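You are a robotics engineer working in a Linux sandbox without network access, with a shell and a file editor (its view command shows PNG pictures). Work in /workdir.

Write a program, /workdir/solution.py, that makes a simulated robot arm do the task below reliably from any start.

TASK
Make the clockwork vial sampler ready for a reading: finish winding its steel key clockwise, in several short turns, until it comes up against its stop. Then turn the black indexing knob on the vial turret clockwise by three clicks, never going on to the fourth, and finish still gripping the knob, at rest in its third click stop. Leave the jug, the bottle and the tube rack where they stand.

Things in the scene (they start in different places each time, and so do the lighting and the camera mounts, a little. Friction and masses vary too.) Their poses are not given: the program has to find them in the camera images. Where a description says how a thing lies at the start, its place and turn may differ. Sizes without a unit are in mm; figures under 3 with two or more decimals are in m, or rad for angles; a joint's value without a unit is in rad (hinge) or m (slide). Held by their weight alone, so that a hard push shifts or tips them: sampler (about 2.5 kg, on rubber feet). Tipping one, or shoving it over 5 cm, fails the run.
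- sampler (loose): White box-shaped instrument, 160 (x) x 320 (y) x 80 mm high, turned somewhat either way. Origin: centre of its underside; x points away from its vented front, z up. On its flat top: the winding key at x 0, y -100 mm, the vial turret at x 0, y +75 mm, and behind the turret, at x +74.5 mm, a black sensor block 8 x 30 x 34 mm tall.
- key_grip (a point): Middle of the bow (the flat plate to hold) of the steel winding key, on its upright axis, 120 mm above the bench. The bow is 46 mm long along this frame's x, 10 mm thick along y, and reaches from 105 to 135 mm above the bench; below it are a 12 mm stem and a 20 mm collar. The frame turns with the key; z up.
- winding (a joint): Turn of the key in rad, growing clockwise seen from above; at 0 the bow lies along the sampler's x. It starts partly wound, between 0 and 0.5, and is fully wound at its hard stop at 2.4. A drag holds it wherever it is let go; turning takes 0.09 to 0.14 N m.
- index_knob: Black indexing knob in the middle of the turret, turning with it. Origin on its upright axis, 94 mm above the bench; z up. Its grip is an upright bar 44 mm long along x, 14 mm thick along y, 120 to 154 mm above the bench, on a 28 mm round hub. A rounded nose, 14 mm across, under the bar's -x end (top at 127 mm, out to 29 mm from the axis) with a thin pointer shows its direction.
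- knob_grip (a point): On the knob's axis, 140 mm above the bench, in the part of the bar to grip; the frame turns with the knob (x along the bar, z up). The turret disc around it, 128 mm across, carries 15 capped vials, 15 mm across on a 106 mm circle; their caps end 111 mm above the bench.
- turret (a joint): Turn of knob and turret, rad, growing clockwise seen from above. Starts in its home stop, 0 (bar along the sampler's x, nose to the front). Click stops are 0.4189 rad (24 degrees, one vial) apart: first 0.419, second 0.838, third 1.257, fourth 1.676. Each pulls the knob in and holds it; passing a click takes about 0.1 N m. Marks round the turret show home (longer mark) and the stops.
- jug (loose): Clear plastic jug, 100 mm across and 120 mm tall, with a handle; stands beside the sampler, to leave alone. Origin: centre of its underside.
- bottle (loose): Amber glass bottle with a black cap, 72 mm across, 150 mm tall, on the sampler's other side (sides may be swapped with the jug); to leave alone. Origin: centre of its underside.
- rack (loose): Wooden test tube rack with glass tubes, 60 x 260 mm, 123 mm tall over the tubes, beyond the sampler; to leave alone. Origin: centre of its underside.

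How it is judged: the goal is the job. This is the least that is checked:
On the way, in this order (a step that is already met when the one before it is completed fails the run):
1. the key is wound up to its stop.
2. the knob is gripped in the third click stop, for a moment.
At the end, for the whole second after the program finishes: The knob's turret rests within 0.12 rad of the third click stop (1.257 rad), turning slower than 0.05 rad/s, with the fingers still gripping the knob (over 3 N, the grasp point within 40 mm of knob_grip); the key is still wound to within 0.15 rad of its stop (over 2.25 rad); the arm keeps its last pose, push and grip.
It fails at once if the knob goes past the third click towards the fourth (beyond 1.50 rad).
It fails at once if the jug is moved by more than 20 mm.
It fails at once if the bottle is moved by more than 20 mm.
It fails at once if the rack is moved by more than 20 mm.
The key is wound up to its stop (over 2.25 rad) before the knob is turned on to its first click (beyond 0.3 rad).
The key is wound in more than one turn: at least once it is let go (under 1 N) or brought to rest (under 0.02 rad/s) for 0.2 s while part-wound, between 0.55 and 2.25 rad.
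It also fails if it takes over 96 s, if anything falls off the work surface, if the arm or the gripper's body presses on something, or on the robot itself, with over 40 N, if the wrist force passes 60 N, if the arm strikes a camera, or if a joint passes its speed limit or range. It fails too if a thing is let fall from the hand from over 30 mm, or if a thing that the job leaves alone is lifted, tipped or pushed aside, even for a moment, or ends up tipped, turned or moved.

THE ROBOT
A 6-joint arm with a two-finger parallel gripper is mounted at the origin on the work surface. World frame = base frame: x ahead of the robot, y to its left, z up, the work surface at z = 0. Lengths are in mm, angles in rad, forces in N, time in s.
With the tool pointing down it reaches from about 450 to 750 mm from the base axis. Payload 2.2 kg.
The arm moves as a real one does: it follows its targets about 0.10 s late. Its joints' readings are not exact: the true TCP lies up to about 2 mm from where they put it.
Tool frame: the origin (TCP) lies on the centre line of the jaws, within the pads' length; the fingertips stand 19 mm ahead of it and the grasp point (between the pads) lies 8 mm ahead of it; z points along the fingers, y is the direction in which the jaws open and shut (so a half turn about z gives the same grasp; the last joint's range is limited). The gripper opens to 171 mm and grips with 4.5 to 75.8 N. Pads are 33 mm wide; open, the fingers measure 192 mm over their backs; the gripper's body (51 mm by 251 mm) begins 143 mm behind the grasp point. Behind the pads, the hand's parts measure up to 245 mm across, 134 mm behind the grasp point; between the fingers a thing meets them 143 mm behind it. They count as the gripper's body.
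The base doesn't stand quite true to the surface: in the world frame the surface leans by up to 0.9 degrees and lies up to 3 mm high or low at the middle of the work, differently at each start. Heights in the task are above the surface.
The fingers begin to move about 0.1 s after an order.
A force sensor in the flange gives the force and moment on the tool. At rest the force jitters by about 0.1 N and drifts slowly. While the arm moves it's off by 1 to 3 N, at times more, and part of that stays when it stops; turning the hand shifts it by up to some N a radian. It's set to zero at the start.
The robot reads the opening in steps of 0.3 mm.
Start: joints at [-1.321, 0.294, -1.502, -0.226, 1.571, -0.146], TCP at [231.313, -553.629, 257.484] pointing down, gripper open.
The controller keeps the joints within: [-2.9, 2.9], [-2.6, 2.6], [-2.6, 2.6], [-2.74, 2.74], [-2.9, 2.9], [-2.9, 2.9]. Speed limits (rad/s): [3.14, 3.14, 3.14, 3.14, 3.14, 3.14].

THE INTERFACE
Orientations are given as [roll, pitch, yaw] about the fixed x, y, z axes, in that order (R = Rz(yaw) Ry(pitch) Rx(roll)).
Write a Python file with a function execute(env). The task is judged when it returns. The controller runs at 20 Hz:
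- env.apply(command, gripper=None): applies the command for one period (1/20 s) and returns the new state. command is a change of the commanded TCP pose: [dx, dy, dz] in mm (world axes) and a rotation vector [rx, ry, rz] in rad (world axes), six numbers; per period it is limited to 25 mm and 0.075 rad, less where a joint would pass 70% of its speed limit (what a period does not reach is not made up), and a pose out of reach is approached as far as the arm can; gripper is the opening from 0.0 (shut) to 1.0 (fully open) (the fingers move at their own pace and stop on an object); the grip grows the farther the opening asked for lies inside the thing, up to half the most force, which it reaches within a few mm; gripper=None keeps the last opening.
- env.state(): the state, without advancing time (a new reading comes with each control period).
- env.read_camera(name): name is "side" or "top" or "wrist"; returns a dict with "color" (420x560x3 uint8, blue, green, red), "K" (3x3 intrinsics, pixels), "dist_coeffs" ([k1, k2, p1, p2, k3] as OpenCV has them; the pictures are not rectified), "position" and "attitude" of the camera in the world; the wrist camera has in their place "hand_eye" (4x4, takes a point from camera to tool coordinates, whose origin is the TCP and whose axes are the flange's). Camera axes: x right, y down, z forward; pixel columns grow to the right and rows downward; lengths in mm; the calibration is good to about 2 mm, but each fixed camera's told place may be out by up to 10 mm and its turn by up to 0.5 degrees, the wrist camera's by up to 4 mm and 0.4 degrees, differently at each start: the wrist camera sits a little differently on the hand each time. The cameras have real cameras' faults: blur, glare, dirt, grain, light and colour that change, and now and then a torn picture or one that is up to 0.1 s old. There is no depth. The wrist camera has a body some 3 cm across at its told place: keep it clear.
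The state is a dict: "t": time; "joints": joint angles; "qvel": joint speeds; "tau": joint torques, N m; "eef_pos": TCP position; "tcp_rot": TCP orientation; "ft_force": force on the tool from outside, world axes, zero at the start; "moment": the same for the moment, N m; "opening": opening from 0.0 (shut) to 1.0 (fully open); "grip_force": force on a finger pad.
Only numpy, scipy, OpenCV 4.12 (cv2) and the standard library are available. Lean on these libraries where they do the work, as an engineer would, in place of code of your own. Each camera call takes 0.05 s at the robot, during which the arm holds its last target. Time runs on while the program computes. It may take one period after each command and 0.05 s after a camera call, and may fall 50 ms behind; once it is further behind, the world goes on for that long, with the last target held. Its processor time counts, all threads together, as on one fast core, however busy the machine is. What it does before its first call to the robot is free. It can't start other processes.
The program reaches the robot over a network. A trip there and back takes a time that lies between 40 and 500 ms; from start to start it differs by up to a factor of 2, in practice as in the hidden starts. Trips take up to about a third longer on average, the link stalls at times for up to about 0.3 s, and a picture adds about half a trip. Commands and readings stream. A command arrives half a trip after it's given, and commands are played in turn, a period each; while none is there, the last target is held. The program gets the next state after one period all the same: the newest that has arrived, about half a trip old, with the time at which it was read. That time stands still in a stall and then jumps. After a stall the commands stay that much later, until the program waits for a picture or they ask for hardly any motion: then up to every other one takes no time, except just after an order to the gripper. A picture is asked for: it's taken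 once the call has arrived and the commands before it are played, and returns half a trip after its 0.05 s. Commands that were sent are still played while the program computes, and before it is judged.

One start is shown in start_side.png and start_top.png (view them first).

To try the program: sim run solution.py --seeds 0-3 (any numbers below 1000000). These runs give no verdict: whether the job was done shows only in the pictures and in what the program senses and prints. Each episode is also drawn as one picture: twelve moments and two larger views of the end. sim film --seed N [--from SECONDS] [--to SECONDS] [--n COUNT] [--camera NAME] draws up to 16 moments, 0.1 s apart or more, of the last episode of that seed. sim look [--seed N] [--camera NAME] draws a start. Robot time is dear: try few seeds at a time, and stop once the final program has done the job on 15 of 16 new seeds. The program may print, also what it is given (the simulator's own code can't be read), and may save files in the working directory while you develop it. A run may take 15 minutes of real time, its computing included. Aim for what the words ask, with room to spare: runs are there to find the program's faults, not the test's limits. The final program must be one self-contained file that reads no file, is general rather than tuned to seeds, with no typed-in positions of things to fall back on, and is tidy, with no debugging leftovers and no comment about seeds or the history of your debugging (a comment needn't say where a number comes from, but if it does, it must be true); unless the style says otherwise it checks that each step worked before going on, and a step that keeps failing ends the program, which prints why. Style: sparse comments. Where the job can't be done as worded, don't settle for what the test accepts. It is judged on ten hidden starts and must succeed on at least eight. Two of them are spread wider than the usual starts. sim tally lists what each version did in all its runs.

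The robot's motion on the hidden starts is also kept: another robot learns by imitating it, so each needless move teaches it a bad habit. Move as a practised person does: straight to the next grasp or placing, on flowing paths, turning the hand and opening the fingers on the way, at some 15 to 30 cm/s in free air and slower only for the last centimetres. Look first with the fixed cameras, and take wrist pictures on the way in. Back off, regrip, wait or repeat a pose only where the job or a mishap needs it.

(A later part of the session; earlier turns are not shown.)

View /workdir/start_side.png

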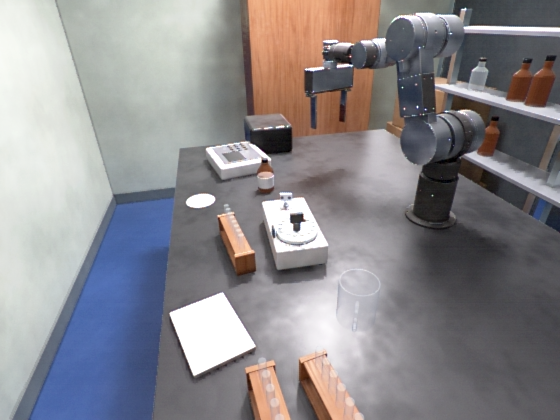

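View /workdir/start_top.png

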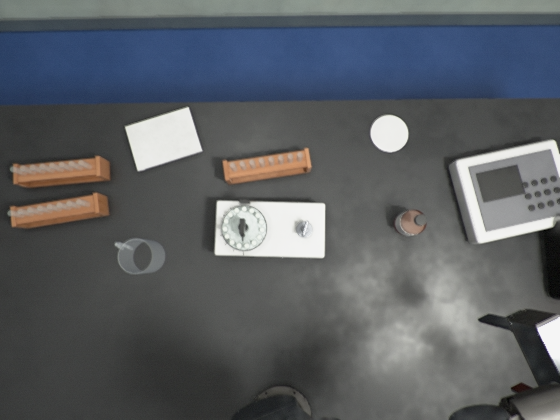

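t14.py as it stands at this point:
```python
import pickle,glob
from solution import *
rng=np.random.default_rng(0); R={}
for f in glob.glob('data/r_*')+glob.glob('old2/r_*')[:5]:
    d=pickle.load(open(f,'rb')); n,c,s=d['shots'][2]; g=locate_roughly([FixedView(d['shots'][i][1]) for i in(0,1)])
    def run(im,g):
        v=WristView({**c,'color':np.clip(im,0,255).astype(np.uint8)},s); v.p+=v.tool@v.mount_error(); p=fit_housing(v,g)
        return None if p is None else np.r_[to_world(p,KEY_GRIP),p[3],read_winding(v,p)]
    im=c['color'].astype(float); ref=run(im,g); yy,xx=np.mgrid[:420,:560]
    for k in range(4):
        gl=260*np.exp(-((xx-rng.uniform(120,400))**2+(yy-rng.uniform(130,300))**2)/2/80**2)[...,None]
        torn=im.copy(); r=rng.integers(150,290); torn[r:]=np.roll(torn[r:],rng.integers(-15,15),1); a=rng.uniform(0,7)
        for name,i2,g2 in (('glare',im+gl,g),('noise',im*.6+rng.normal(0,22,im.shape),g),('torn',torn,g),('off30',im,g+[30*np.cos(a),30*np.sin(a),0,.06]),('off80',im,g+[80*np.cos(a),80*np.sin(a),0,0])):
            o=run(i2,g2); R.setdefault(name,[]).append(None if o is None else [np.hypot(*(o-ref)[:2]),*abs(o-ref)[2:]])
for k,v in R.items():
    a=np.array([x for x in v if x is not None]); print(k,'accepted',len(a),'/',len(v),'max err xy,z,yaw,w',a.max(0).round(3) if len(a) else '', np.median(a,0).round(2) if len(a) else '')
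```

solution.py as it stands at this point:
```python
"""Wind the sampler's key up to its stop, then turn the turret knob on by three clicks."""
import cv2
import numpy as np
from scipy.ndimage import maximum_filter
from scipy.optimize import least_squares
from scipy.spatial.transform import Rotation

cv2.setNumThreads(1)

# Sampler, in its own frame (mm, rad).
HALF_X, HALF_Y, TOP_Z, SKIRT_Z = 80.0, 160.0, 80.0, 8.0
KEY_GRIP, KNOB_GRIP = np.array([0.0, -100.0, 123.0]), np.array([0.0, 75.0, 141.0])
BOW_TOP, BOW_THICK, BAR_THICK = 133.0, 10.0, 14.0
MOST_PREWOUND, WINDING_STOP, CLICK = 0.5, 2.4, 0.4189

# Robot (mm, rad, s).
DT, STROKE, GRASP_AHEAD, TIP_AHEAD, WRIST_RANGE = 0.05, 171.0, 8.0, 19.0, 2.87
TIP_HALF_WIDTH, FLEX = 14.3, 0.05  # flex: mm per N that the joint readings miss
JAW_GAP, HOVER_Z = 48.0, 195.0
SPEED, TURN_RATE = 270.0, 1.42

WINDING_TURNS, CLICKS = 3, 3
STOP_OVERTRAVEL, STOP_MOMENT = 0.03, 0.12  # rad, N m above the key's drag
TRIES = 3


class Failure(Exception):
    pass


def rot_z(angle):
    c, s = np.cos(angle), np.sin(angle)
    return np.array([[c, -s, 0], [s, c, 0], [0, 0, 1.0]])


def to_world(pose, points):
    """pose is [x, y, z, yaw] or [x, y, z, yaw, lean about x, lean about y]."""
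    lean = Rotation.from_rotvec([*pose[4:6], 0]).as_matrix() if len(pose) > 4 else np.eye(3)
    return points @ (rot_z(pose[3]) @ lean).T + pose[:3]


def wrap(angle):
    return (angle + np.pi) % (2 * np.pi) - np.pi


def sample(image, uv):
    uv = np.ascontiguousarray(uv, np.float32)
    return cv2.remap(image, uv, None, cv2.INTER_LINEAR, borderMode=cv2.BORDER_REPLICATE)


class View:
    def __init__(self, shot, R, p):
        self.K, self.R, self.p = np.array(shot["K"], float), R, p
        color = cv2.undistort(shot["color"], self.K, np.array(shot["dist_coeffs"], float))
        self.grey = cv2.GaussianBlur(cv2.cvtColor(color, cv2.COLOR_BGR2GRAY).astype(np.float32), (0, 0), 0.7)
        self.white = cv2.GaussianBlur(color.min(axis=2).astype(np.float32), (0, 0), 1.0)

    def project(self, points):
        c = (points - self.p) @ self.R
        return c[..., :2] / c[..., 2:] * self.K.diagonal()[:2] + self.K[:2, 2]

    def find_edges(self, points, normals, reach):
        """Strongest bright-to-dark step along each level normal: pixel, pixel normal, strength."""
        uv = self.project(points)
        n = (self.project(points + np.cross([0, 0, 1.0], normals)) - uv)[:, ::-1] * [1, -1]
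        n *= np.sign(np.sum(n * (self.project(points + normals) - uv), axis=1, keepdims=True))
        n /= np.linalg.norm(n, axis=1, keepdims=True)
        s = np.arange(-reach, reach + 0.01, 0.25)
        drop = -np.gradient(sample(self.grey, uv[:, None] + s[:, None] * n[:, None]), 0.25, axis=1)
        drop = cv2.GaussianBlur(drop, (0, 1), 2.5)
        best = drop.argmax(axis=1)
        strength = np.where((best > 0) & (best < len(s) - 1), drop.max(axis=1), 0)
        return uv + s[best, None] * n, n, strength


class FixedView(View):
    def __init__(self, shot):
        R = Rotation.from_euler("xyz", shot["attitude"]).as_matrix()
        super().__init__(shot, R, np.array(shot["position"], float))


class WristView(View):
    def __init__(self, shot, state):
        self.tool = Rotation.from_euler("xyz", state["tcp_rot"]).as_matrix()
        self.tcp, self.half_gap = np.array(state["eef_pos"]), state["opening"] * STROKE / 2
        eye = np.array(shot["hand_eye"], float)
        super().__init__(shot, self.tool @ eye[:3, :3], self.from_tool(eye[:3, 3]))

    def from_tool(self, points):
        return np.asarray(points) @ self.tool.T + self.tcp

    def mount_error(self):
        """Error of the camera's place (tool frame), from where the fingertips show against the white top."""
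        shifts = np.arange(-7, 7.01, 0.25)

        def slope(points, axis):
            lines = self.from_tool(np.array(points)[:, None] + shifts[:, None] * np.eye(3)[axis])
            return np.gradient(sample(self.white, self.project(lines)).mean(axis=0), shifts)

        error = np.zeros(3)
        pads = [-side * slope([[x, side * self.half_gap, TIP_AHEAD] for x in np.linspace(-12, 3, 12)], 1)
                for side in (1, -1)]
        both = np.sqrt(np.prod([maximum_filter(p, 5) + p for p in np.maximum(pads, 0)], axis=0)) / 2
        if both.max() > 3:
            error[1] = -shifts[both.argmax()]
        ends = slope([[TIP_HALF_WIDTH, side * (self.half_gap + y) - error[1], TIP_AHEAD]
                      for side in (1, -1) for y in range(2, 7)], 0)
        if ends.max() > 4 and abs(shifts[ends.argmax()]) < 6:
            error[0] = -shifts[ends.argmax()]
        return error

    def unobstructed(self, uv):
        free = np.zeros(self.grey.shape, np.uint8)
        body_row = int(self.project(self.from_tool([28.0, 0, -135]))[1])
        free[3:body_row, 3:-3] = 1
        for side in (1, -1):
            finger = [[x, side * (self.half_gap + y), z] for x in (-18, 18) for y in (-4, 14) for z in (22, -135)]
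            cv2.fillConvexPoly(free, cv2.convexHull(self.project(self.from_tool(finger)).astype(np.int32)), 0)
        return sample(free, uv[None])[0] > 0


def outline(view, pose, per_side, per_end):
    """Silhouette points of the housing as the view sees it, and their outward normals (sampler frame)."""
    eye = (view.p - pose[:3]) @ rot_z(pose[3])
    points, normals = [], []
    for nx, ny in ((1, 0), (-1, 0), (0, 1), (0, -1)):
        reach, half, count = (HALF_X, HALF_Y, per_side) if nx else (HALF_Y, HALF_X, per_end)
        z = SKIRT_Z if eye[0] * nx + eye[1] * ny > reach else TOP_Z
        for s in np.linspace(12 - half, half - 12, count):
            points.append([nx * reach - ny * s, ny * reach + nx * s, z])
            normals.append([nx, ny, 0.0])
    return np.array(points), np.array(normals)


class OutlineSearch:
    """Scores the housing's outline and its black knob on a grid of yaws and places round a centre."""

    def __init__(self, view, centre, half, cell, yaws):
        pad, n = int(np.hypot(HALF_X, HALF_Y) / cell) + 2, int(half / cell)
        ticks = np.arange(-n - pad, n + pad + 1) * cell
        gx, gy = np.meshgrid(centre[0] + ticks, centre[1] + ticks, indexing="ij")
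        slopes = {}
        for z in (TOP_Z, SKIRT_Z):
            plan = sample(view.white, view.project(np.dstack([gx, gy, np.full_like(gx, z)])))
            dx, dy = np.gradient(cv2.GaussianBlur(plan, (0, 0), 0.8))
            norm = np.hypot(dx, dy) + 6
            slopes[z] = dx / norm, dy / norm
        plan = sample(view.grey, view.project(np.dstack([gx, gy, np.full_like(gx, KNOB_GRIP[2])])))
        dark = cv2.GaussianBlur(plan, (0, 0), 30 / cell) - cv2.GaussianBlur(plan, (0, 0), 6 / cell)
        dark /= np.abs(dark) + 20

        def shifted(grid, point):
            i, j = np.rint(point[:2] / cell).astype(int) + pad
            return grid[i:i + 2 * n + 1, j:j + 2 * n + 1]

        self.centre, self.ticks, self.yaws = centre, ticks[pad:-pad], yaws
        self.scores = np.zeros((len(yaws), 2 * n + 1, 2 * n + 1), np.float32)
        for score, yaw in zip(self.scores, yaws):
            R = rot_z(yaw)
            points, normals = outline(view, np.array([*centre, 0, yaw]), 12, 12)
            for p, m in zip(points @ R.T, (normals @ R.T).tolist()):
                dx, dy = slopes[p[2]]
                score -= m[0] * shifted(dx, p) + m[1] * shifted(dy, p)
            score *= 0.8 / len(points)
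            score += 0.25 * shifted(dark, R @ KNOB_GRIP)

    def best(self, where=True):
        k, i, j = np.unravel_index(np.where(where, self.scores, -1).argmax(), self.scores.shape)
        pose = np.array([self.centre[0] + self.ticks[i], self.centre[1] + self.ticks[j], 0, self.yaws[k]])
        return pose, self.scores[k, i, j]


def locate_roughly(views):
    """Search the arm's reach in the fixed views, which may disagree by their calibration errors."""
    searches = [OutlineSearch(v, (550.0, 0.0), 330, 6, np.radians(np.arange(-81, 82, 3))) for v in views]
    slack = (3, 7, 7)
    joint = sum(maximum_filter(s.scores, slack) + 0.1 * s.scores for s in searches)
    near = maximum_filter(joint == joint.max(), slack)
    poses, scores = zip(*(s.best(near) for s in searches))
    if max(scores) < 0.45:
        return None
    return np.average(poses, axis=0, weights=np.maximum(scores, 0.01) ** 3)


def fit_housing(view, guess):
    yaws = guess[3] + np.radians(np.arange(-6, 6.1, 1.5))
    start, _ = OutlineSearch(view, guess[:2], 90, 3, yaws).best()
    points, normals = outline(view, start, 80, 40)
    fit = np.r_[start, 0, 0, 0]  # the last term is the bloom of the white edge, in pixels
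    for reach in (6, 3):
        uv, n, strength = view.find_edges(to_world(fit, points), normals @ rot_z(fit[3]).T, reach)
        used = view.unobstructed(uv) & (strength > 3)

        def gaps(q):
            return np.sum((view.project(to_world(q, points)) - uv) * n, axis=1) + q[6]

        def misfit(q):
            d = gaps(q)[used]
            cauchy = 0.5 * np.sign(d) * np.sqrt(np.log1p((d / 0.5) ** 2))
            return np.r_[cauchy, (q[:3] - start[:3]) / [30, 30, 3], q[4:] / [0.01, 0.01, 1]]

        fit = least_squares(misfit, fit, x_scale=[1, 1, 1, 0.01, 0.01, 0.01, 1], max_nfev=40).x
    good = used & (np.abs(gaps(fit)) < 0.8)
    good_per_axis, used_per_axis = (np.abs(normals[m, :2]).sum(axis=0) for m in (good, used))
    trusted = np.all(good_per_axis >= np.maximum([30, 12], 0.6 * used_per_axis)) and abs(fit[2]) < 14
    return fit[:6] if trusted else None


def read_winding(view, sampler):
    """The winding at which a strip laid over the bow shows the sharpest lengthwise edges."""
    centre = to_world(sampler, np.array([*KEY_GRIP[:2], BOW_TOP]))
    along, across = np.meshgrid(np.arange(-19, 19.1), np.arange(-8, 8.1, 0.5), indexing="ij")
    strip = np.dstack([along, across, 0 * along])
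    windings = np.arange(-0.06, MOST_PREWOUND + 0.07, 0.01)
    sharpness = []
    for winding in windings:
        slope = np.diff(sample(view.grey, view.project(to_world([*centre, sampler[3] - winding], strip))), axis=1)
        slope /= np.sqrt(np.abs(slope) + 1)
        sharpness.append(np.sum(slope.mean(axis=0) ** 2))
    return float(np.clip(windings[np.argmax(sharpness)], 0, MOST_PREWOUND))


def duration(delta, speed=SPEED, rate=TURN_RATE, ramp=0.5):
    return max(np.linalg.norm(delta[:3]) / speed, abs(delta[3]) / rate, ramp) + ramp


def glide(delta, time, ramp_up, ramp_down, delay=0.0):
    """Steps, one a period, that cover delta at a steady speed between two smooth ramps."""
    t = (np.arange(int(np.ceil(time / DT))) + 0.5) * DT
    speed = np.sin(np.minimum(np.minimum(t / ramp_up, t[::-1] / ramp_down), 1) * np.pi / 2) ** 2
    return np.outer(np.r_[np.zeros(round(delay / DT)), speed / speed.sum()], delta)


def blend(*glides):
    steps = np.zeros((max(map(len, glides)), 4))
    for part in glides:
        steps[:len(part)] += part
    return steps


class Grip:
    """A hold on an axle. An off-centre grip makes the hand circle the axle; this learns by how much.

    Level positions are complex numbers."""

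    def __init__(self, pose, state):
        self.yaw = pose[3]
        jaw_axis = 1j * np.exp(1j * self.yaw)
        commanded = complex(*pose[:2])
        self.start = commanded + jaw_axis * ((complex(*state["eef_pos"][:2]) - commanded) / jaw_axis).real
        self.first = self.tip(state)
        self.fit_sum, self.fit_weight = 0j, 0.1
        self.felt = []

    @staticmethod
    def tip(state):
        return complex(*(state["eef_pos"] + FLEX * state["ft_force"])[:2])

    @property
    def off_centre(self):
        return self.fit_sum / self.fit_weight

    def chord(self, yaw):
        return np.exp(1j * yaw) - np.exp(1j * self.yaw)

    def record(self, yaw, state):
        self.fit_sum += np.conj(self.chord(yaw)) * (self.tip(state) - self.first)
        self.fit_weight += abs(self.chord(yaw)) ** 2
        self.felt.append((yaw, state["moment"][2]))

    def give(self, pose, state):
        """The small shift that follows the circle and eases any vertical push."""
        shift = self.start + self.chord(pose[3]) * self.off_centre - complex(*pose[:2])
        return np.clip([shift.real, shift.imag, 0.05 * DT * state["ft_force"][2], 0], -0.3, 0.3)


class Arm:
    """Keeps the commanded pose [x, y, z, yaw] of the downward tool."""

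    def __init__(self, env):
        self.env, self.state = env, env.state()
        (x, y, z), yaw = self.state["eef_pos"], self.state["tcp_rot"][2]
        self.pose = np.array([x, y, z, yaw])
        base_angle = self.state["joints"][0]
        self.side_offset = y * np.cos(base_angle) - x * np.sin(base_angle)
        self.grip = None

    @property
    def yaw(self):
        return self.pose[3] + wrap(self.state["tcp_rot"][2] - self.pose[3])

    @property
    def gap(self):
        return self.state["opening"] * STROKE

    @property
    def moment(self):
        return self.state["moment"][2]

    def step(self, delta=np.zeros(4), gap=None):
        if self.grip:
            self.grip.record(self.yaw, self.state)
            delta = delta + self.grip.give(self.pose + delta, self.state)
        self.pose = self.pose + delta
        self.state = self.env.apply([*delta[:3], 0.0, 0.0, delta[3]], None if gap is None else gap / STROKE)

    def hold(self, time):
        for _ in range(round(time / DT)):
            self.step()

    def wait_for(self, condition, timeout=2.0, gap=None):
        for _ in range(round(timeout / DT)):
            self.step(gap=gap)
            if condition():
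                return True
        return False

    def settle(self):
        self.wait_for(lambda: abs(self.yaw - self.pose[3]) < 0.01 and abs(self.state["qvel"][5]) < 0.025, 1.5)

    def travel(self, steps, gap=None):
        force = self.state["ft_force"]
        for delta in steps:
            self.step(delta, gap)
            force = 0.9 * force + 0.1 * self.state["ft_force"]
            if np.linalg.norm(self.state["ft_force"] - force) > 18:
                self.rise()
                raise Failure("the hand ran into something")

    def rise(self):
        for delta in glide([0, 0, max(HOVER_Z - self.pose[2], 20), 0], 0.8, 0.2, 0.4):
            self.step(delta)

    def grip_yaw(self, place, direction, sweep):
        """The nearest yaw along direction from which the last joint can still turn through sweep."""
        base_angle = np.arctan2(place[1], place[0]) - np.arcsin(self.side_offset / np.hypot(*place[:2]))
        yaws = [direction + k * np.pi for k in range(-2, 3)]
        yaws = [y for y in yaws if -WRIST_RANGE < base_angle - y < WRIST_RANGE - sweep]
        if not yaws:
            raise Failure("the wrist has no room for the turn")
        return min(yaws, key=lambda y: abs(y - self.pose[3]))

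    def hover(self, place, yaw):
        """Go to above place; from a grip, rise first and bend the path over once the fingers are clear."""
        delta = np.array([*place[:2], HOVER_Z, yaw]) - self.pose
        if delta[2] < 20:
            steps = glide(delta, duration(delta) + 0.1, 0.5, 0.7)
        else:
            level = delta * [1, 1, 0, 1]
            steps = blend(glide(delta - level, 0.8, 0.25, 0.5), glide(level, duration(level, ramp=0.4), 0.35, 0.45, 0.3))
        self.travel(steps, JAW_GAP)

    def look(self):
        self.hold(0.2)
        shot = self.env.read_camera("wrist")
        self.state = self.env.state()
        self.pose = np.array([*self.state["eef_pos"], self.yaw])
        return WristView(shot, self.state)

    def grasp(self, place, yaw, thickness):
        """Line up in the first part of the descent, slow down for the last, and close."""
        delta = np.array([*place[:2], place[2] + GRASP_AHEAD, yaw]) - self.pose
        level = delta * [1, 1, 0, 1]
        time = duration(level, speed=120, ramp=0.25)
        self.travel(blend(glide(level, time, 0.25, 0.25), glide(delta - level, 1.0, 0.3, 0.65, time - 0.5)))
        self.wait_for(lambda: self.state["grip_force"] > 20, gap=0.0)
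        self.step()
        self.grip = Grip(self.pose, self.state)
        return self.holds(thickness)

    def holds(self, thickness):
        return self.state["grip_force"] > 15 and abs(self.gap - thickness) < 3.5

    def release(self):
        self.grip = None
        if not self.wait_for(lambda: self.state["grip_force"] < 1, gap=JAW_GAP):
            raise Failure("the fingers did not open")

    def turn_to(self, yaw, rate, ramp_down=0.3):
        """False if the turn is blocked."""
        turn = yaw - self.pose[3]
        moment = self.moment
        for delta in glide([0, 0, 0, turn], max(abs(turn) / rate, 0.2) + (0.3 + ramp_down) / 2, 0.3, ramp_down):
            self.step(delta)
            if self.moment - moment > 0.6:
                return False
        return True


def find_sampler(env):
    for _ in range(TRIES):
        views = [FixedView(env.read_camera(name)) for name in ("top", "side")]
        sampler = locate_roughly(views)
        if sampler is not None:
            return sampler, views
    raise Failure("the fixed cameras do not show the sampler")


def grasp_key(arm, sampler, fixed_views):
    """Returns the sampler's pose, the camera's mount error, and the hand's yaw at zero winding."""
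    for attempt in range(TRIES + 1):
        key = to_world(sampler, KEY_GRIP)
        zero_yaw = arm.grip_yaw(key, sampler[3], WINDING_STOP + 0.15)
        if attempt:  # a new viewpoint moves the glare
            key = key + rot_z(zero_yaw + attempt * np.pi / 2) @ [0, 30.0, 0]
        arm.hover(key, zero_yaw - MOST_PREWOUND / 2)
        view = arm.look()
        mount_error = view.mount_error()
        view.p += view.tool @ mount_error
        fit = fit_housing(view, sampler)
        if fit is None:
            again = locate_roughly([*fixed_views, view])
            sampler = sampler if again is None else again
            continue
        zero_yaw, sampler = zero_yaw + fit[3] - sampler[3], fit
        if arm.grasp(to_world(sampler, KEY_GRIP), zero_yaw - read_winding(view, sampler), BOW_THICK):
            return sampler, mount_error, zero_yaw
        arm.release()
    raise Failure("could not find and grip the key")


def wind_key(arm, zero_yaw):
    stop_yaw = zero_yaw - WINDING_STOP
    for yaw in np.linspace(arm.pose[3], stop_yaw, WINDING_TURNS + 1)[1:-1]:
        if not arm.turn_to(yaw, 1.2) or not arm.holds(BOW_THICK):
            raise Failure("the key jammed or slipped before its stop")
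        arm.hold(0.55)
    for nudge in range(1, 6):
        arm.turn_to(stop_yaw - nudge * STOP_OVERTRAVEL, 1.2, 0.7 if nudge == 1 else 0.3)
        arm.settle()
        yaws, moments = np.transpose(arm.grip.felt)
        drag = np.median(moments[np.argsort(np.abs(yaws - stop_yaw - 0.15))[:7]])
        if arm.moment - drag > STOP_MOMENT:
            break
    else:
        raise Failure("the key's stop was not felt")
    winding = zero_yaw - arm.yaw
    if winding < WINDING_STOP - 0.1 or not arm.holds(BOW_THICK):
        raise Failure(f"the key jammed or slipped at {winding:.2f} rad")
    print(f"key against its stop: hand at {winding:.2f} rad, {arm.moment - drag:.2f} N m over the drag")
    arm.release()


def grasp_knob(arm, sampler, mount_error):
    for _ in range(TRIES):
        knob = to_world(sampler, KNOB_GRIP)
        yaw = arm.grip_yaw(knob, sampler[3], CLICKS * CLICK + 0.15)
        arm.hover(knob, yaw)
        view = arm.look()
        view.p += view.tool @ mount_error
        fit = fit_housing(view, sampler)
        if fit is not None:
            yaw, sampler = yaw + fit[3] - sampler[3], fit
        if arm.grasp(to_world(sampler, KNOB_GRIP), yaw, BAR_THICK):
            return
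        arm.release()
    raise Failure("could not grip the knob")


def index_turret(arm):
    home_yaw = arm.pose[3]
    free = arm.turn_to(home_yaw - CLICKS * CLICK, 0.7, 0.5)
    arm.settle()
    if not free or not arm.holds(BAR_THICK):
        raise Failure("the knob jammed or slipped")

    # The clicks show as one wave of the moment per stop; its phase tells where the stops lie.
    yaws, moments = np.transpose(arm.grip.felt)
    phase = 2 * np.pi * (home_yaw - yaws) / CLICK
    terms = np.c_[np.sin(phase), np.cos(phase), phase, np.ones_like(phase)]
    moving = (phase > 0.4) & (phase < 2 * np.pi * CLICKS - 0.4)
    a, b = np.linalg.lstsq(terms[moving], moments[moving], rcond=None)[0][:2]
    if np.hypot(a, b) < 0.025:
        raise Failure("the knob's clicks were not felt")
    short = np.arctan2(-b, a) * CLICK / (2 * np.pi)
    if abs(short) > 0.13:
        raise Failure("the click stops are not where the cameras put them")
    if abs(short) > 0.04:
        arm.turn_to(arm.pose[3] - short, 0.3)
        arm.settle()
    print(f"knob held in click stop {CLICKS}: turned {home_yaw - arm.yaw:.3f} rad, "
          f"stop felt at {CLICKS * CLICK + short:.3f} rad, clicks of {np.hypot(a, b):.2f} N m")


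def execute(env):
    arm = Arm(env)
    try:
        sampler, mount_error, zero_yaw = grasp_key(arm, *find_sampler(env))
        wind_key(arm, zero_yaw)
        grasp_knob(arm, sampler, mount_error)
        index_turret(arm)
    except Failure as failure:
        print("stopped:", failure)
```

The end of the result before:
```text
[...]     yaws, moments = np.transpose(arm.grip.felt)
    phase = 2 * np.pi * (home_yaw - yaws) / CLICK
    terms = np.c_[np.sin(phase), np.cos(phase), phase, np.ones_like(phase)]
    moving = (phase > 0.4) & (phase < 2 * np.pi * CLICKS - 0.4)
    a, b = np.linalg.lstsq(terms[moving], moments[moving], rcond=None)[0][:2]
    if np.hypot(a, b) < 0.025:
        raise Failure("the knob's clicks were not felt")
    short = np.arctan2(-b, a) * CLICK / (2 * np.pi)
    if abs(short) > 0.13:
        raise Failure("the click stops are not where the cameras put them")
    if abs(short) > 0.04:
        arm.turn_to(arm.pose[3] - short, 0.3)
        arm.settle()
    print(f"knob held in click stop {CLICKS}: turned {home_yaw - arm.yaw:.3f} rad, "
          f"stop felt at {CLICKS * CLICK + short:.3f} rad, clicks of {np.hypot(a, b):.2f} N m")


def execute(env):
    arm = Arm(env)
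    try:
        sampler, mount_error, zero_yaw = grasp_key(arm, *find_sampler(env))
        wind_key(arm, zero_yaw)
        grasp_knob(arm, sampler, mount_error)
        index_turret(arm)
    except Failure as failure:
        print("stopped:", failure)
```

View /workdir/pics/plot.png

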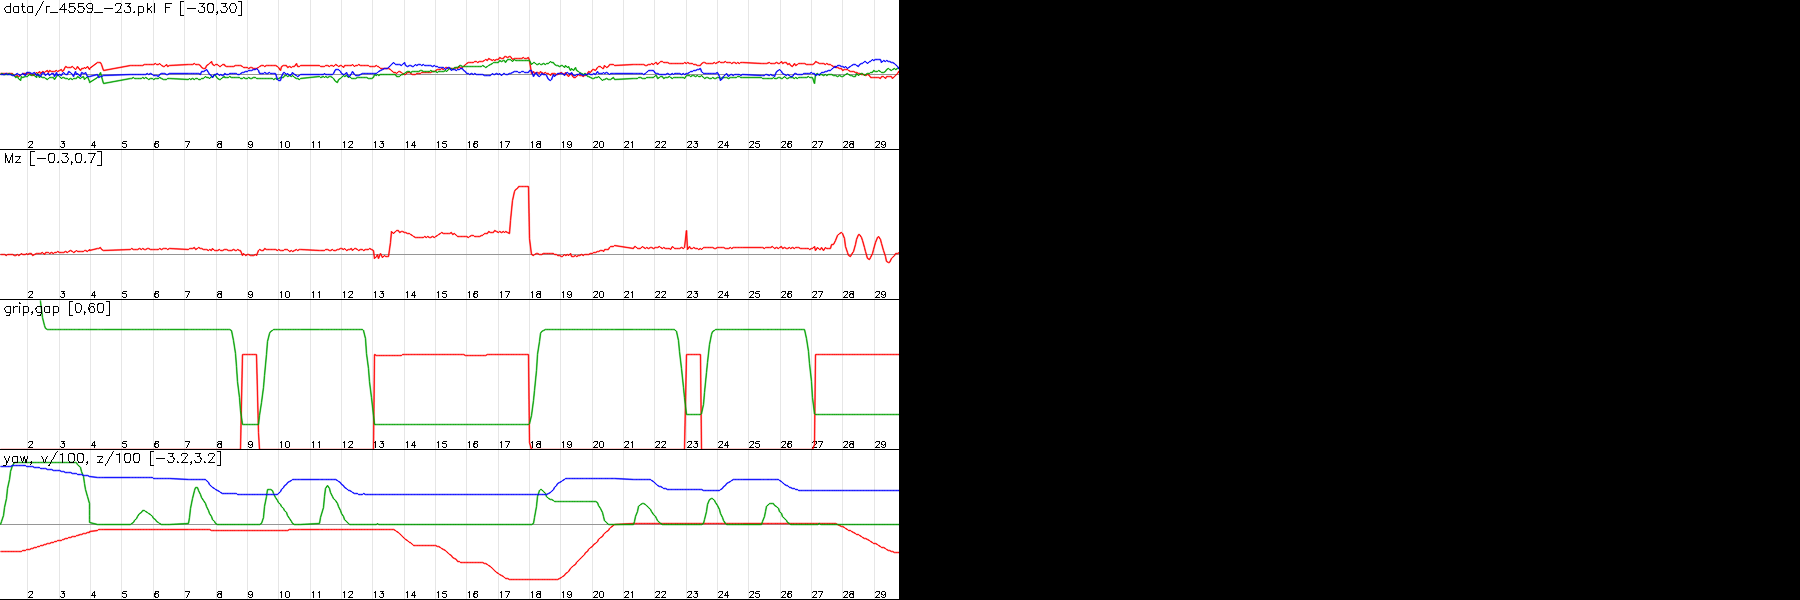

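```bash
cd /workdir; python3 - <<'E'
s=open('solution.py').read()
def rep(a,b):
    global s
    assert s.count(a)==1,a
    s=s.replace(a,b)
rep("def fit_housing(view, guess):\n",'def fit_housing(view, guess, tolerance):\n    """The sampler\'s pose, or None if the edges fit badly or put it too far from the guess."""\n')
rep("""    trusted = np.all(good_per_axis >= np.maximum([30, 12], 0.6 * used_per_axis)) and abs(fit[2]) < 14
    return fit[:6] if trusted else None""","""    sharp = np.all(good_per_axis >= np.maximum([30, 12], 0.6 * used_per_axis))
    plausible = np.linalg.norm(fit[:2] - guess[:2]) < tolerance and abs(fit[2]) < 14
    return fit[:6] if sharp and plausible else None""")
rep("""        fit = fit_housing(view, sampler)
        if fit is None""","""        fit = fit_housing(view, sampler, 40)
        if fit is None""")
rep("""        fit = fit_housing(view, sampler)
        if fit is not""","""        fit = fit_housing(view, sampler, 20)
        if fit is not""")
rep("in the fixed views, which","in all the views, which")
rep("""            steps = blend(glide(delta - level, 0.8, 0.25, 0.5), glide(level, duration(level, ramp=0.4), 0.35, 0.45, 0.3))
""","""            steps = blend(glide(delta - level, 0.8, 0.25, 0.5),
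                          glide(level, duration(level, ramp=0.4), 0.35, 0.45, delay=0.3))
""")
open('solution.py','w').write(s)
E
sed -i 's/fit_housing(v,g)/fit_housing(v,g,40)/' t14.py; python3 t14.py; sim run solution.py --seeds 500-507 | grep -v drawn
```

```text
glare accepted 19 / 20 max err xy,z,yaw,w [6.489 2.375 0.01  0.37 ] [3.05 0.87 0.01 0.05]
noise accepted 20 / 20 max err xy,z,yaw,w [1.394 1.307 0.002 0.13 ] [0.25 0.06 0.   0.01]
torn accepted 19 / 20 max err xy,z,yaw,w [2.2837e+01 3.8440e+00 1.6000e-02 3.7000e-01] [1.24 0.3  0.   0.  ]
off30 accepted 20 / 20 max err xy,z,yaw,w [0.162 0.132 0.    0.01 ] [0.04 0.03 0.   0.  ]
off80 accepted 0 / 20 max err xy,z,yaw,w  
seed 500: ran (20.56 s, 0.12 s of it while the program computed)
  peaks (forces smoothed over 0.04 s; joint_speed as a share of its limit): {'wrist_N': 11.31, 'joint_speed': 0.38}
  printed:
    key against its stop: hand at 2.43 rad, 0.37 N m over the drag
    knob held in click stop 3: turned 1.255 rad, stop felt at 1.258 rad, clicks of 0.08 N m
seed 501: ran (20.95 s, 0.13 s of it while the program computed)
  peaks (forces smoothed over 0.04 s; joint_speed as a share of its limit): {'wrist_N': 8.0, 'joint_speed': 0.4}
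  printed:
    key against its stop: hand at 2.43 rad, 0.38 N m over the drag
    knob held in click stop 3: turned 1.255 rad, stop felt at 1.254 rad, clicks of 0.08 N m
seed 502: ran (19.15 s, 0.13 s of it while the program computed)
  peaks (forces smoothed over 0.04 s; joint_speed as a share of its limit): {'wrist_N': 10.26, 'joint_speed': 0.39}
  printed:
    key against its stop: hand at 2.43 rad, 0.39 N m over the drag
    knob held in click stop 3: turned 1.255 rad, stop felt at 1.257 rad, clicks of 0.08 N m
seed 503: ran (18.46 s, 0.12 s of it while the program computed)
  peaks (forces smoothed over 0.04 s; joint_speed as a share of its limit): {'wrist_N': 16.02, 'joint_speed': 0.38}
  printed:
    key against its stop: hand at 2.43 rad, 0.37 N m over the drag
    knob held in click stop 3: turned 1.256 rad, stop felt at 1.257 rad, clicks of 0.08 N m
seed 504: ran (19.88 s, 0.12 s of it while the program computed)
  peaks (forces smoothed over 0.04 s; joint_speed as a share of its limit): {'wrist_N': 12.13, 'joint_speed': 0.39}
  printed:
    key against its stop: hand at 2.43 rad, 0.37 N m over the drag
    knob held in click stop 3: turned 1.256 rad, stop felt at 1.260 rad, clicks of 0.08 N m
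seed 505: ran (19.19 s, 0.12 s of it while the program computed)
  peaks (forces smoothed over 0.04 s; joint_speed as a share of its limit): {'wrist_N': 10.67, 'joint_speed': 0.41}
  printed:
    key against its stop: hand at 2.43 rad, 0.39 N m over the drag
    knob held in click stop 3: turned 1.254 rad, stop felt at 1.255 rad, clicks of 0.08 N m
seed 506: ran (19.59 s, 0.12 s of it while the program computed)
  peaks (forces smoothed over 0.04 s; joint_speed as a share of its limit): {'wrist_N': 10.32, 'joint_speed': 0.39}
  printed:
    key against its stop: hand at 2.43 rad, 0.29 N m over the drag
    knob held in click stop 3: turned 1.255 rad, stop felt at 1.263 rad, clicks of 0.08 N m
seed 507: ran (19.85 s, 0.12 s of it while the program computed)
  peaks (forces smoothed over 0.04 s; joint_speed as a share of its limit): {'wrist_N': 7.31, 'joint_speed': 0.4}
  printed:
    key against its stop: hand at 2.43 rad, 0.37 N m over the drag
    knob held in click stop 3: turned 1.255 rad, stop felt at 1.261 rad, clicks of 0.08 N m
8 run
```

```bash
cd /workdir; sim run solution.py --seeds 508-515 | grep -v drawn; sim tally; python3 - <<'E'
import cv2,glob,numpy as np
I=[cv2.imread(glob.glob(f'pics/film_*_{s}.png')[0])[675:1010,130:530] for s in range(500,516)]
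cv2.imwrite('pics/ends.png',np.vstack([np.hstack(I[i:i+4]) for i in range(0,16,4)]))
E
```

View /workdir/pics/ends.png

```text
seed 508: ran (19.37 s, 0.13 s of it while the program computed)
  peaks (forces smoothed over 0.04 s; joint_speed as a share of its limit): {'wrist_N': 9.02, 'joint_speed': 0.39}
  printed:
    key against its stop: hand at 2.43 rad, 0.28 N m over the drag
    knob held in click stop 3: turned 1.255 rad, stop felt at 1.263 rad, clicks of 0.08 N m
seed 509: ran (20.79 s, 0.14 s of it while the program computed)
  peaks (forces smoothed over 0.04 s; joint_speed as a share of its limit): {'wrist_N': 8.9, 'joint_speed': 0.39}
  printed:
    key against its stop: hand at 2.43 rad, 0.37 N m over the drag
    knob held in click stop 3: turned 1.256 rad, stop felt at 1.258 rad, clicks of 0.08 N m
seed 510: ran (20.17 s, 0.13 s of it while the program computed)
  peaks (forces smoothed over 0.04 s; joint_speed as a share of its limit): {'wrist_N': 14.61, 'joint_speed': 0.38}
  printed:
    key against its stop: hand at 2.43 rad, 0.34 N m over the drag
    knob held in click stop 3: turned 1.255 rad, stop felt at 1.261 rad, clicks of 0.08 N m
seed 511: ran (20.58 s, 0.14 s of it while the program computed)
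  peaks (forces smoothed over 0.04 s; joint_speed as a share of its limit): {'wrist_N': 7.86, 'joint_speed': 0.4}
  printed:
    key against its stop: hand at 2.43 rad, 0.26 N m over the drag
    knob held in click stop 3: turned 1.255 rad, stop felt at 1.263 rad, clicks of 0.08 N m
seed 512: ran (19.75 s, 0.12 s of it while the program computed)
  peaks (forces smoothed over 0.04 s; joint_speed as a share of its limit): {'wrist_N': 10.42, 'joint_speed': 0.39}
  printed:
    key against its stop: hand at 2.43 rad, 0.27 N m over the drag
    knob held in click stop 3: turned 1.255 rad, stop felt at 1.263 rad, clicks of 0.08 N m
seed 513: ran (21.12 s, 0.12 s of it while the program computed)
  peaks (forces smoothed over 0.04 s; joint_speed as a share of its limit): {'wrist_N': 10.68, 'joint_speed': 0.38}
  printed:
    key against its stop: hand at 2.43 rad, 0.30 N m over the drag
    knob held in click stop 3: turned 1.256 rad, stop felt at 1.259 rad, clicks of 0.08 N m
seed 514: ran (19.97 s, 0.12 s of it while the program computed)
  peaks (forces smoothed over 0.04 s; joint_speed as a share of its limit): {'wrist_N': 15.76, 'joint_speed': 0.38}
  printed:
    key against its stop: hand at 2.43 rad, 0.28 N m over the drag
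    knob held in click stop 3: turned 1.256 rad, stop felt at 1.266 rad, clicks of 0.08 N m
seed 515: ran (19.12 s, 0.12 s of it while the program computed)
  peaks (forces smoothed over 0.04 s; joint_speed as a share of its limit): {'wrist_N': 9.04, 'joint_speed': 0.39}
  printed:
    key against its stop: hand at 2.43 rad, 0.32 N m over the drag
    knob held in click stop 3: turned 1.255 rad, stop felt at 1.261 rad, clicks of 0.08 N m
8 run
version 1, probe.py: 14 runs, on seeds 0-13; peak wrist force 0 N, highest fall 0 mm, largest shift of a thing to be left alone 0 mm
version 2, probe2.py: 4 runs, on seeds 0-3; peak wrist force 1 N, highest fall 0 mm, largest shift of a thing to be left alone 0 mm
version 3, dev.py: 4 runs, on seeds 0-3; peak wrist force 10 N, highest fall 0 mm, largest shift of a thing to be left alone 0 mm
version 4, dev.py: 4 runs, on seeds 0,3,9,11; peak wrist force 36 N, highest fall 0 mm, largest shift of a thing to be left alone 0 mm
version 5, dev.py: 4 runs, on seeds 1,3,11,14; peak wrist force 10 N, highest fall 0 mm, largest shift of a thing to be left alone 0 mm
version 6, dev.py: 6 runs, on seeds 108,112,125-126,128,155; peak wrist force 18 N, highest fall 0 mm, largest shift of a thing to be left alone 0 mm
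version 7, probe3.py: 1 runs, on seeds 3; peak wrist force 0 N, highest fall 0 mm, largest shift of a thing to be left alone 0 mm
version 8, fault.py: 1 runs, on seeds 4; peak wrist force 7 N, highest fall 0 mm, largest shift of a thing to be left alone 0 mm
version 9, solution.py as it stands: 16 runs, on seeds 500-515; peak wrist force 16 N, highest fall 0 mm, largest shift of a thing to be left alone 0 mm
```

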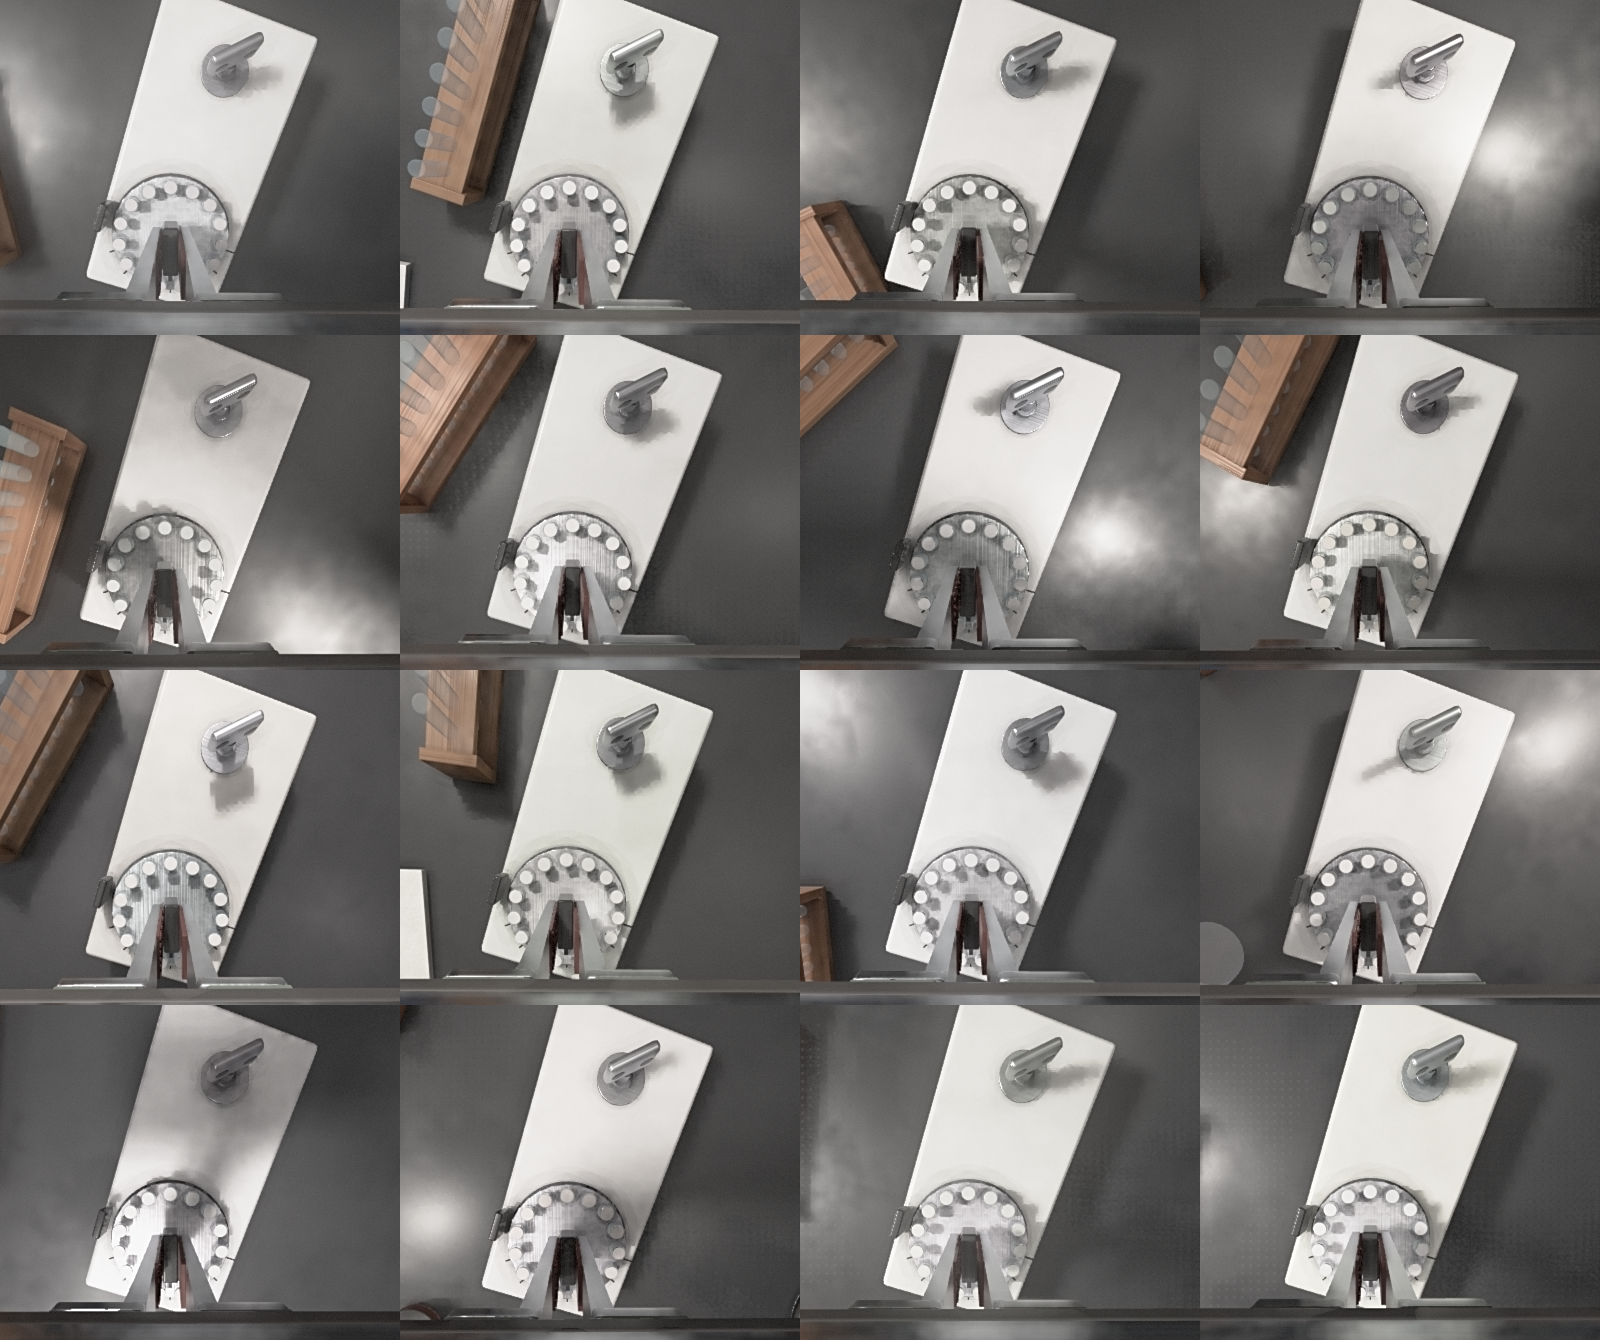

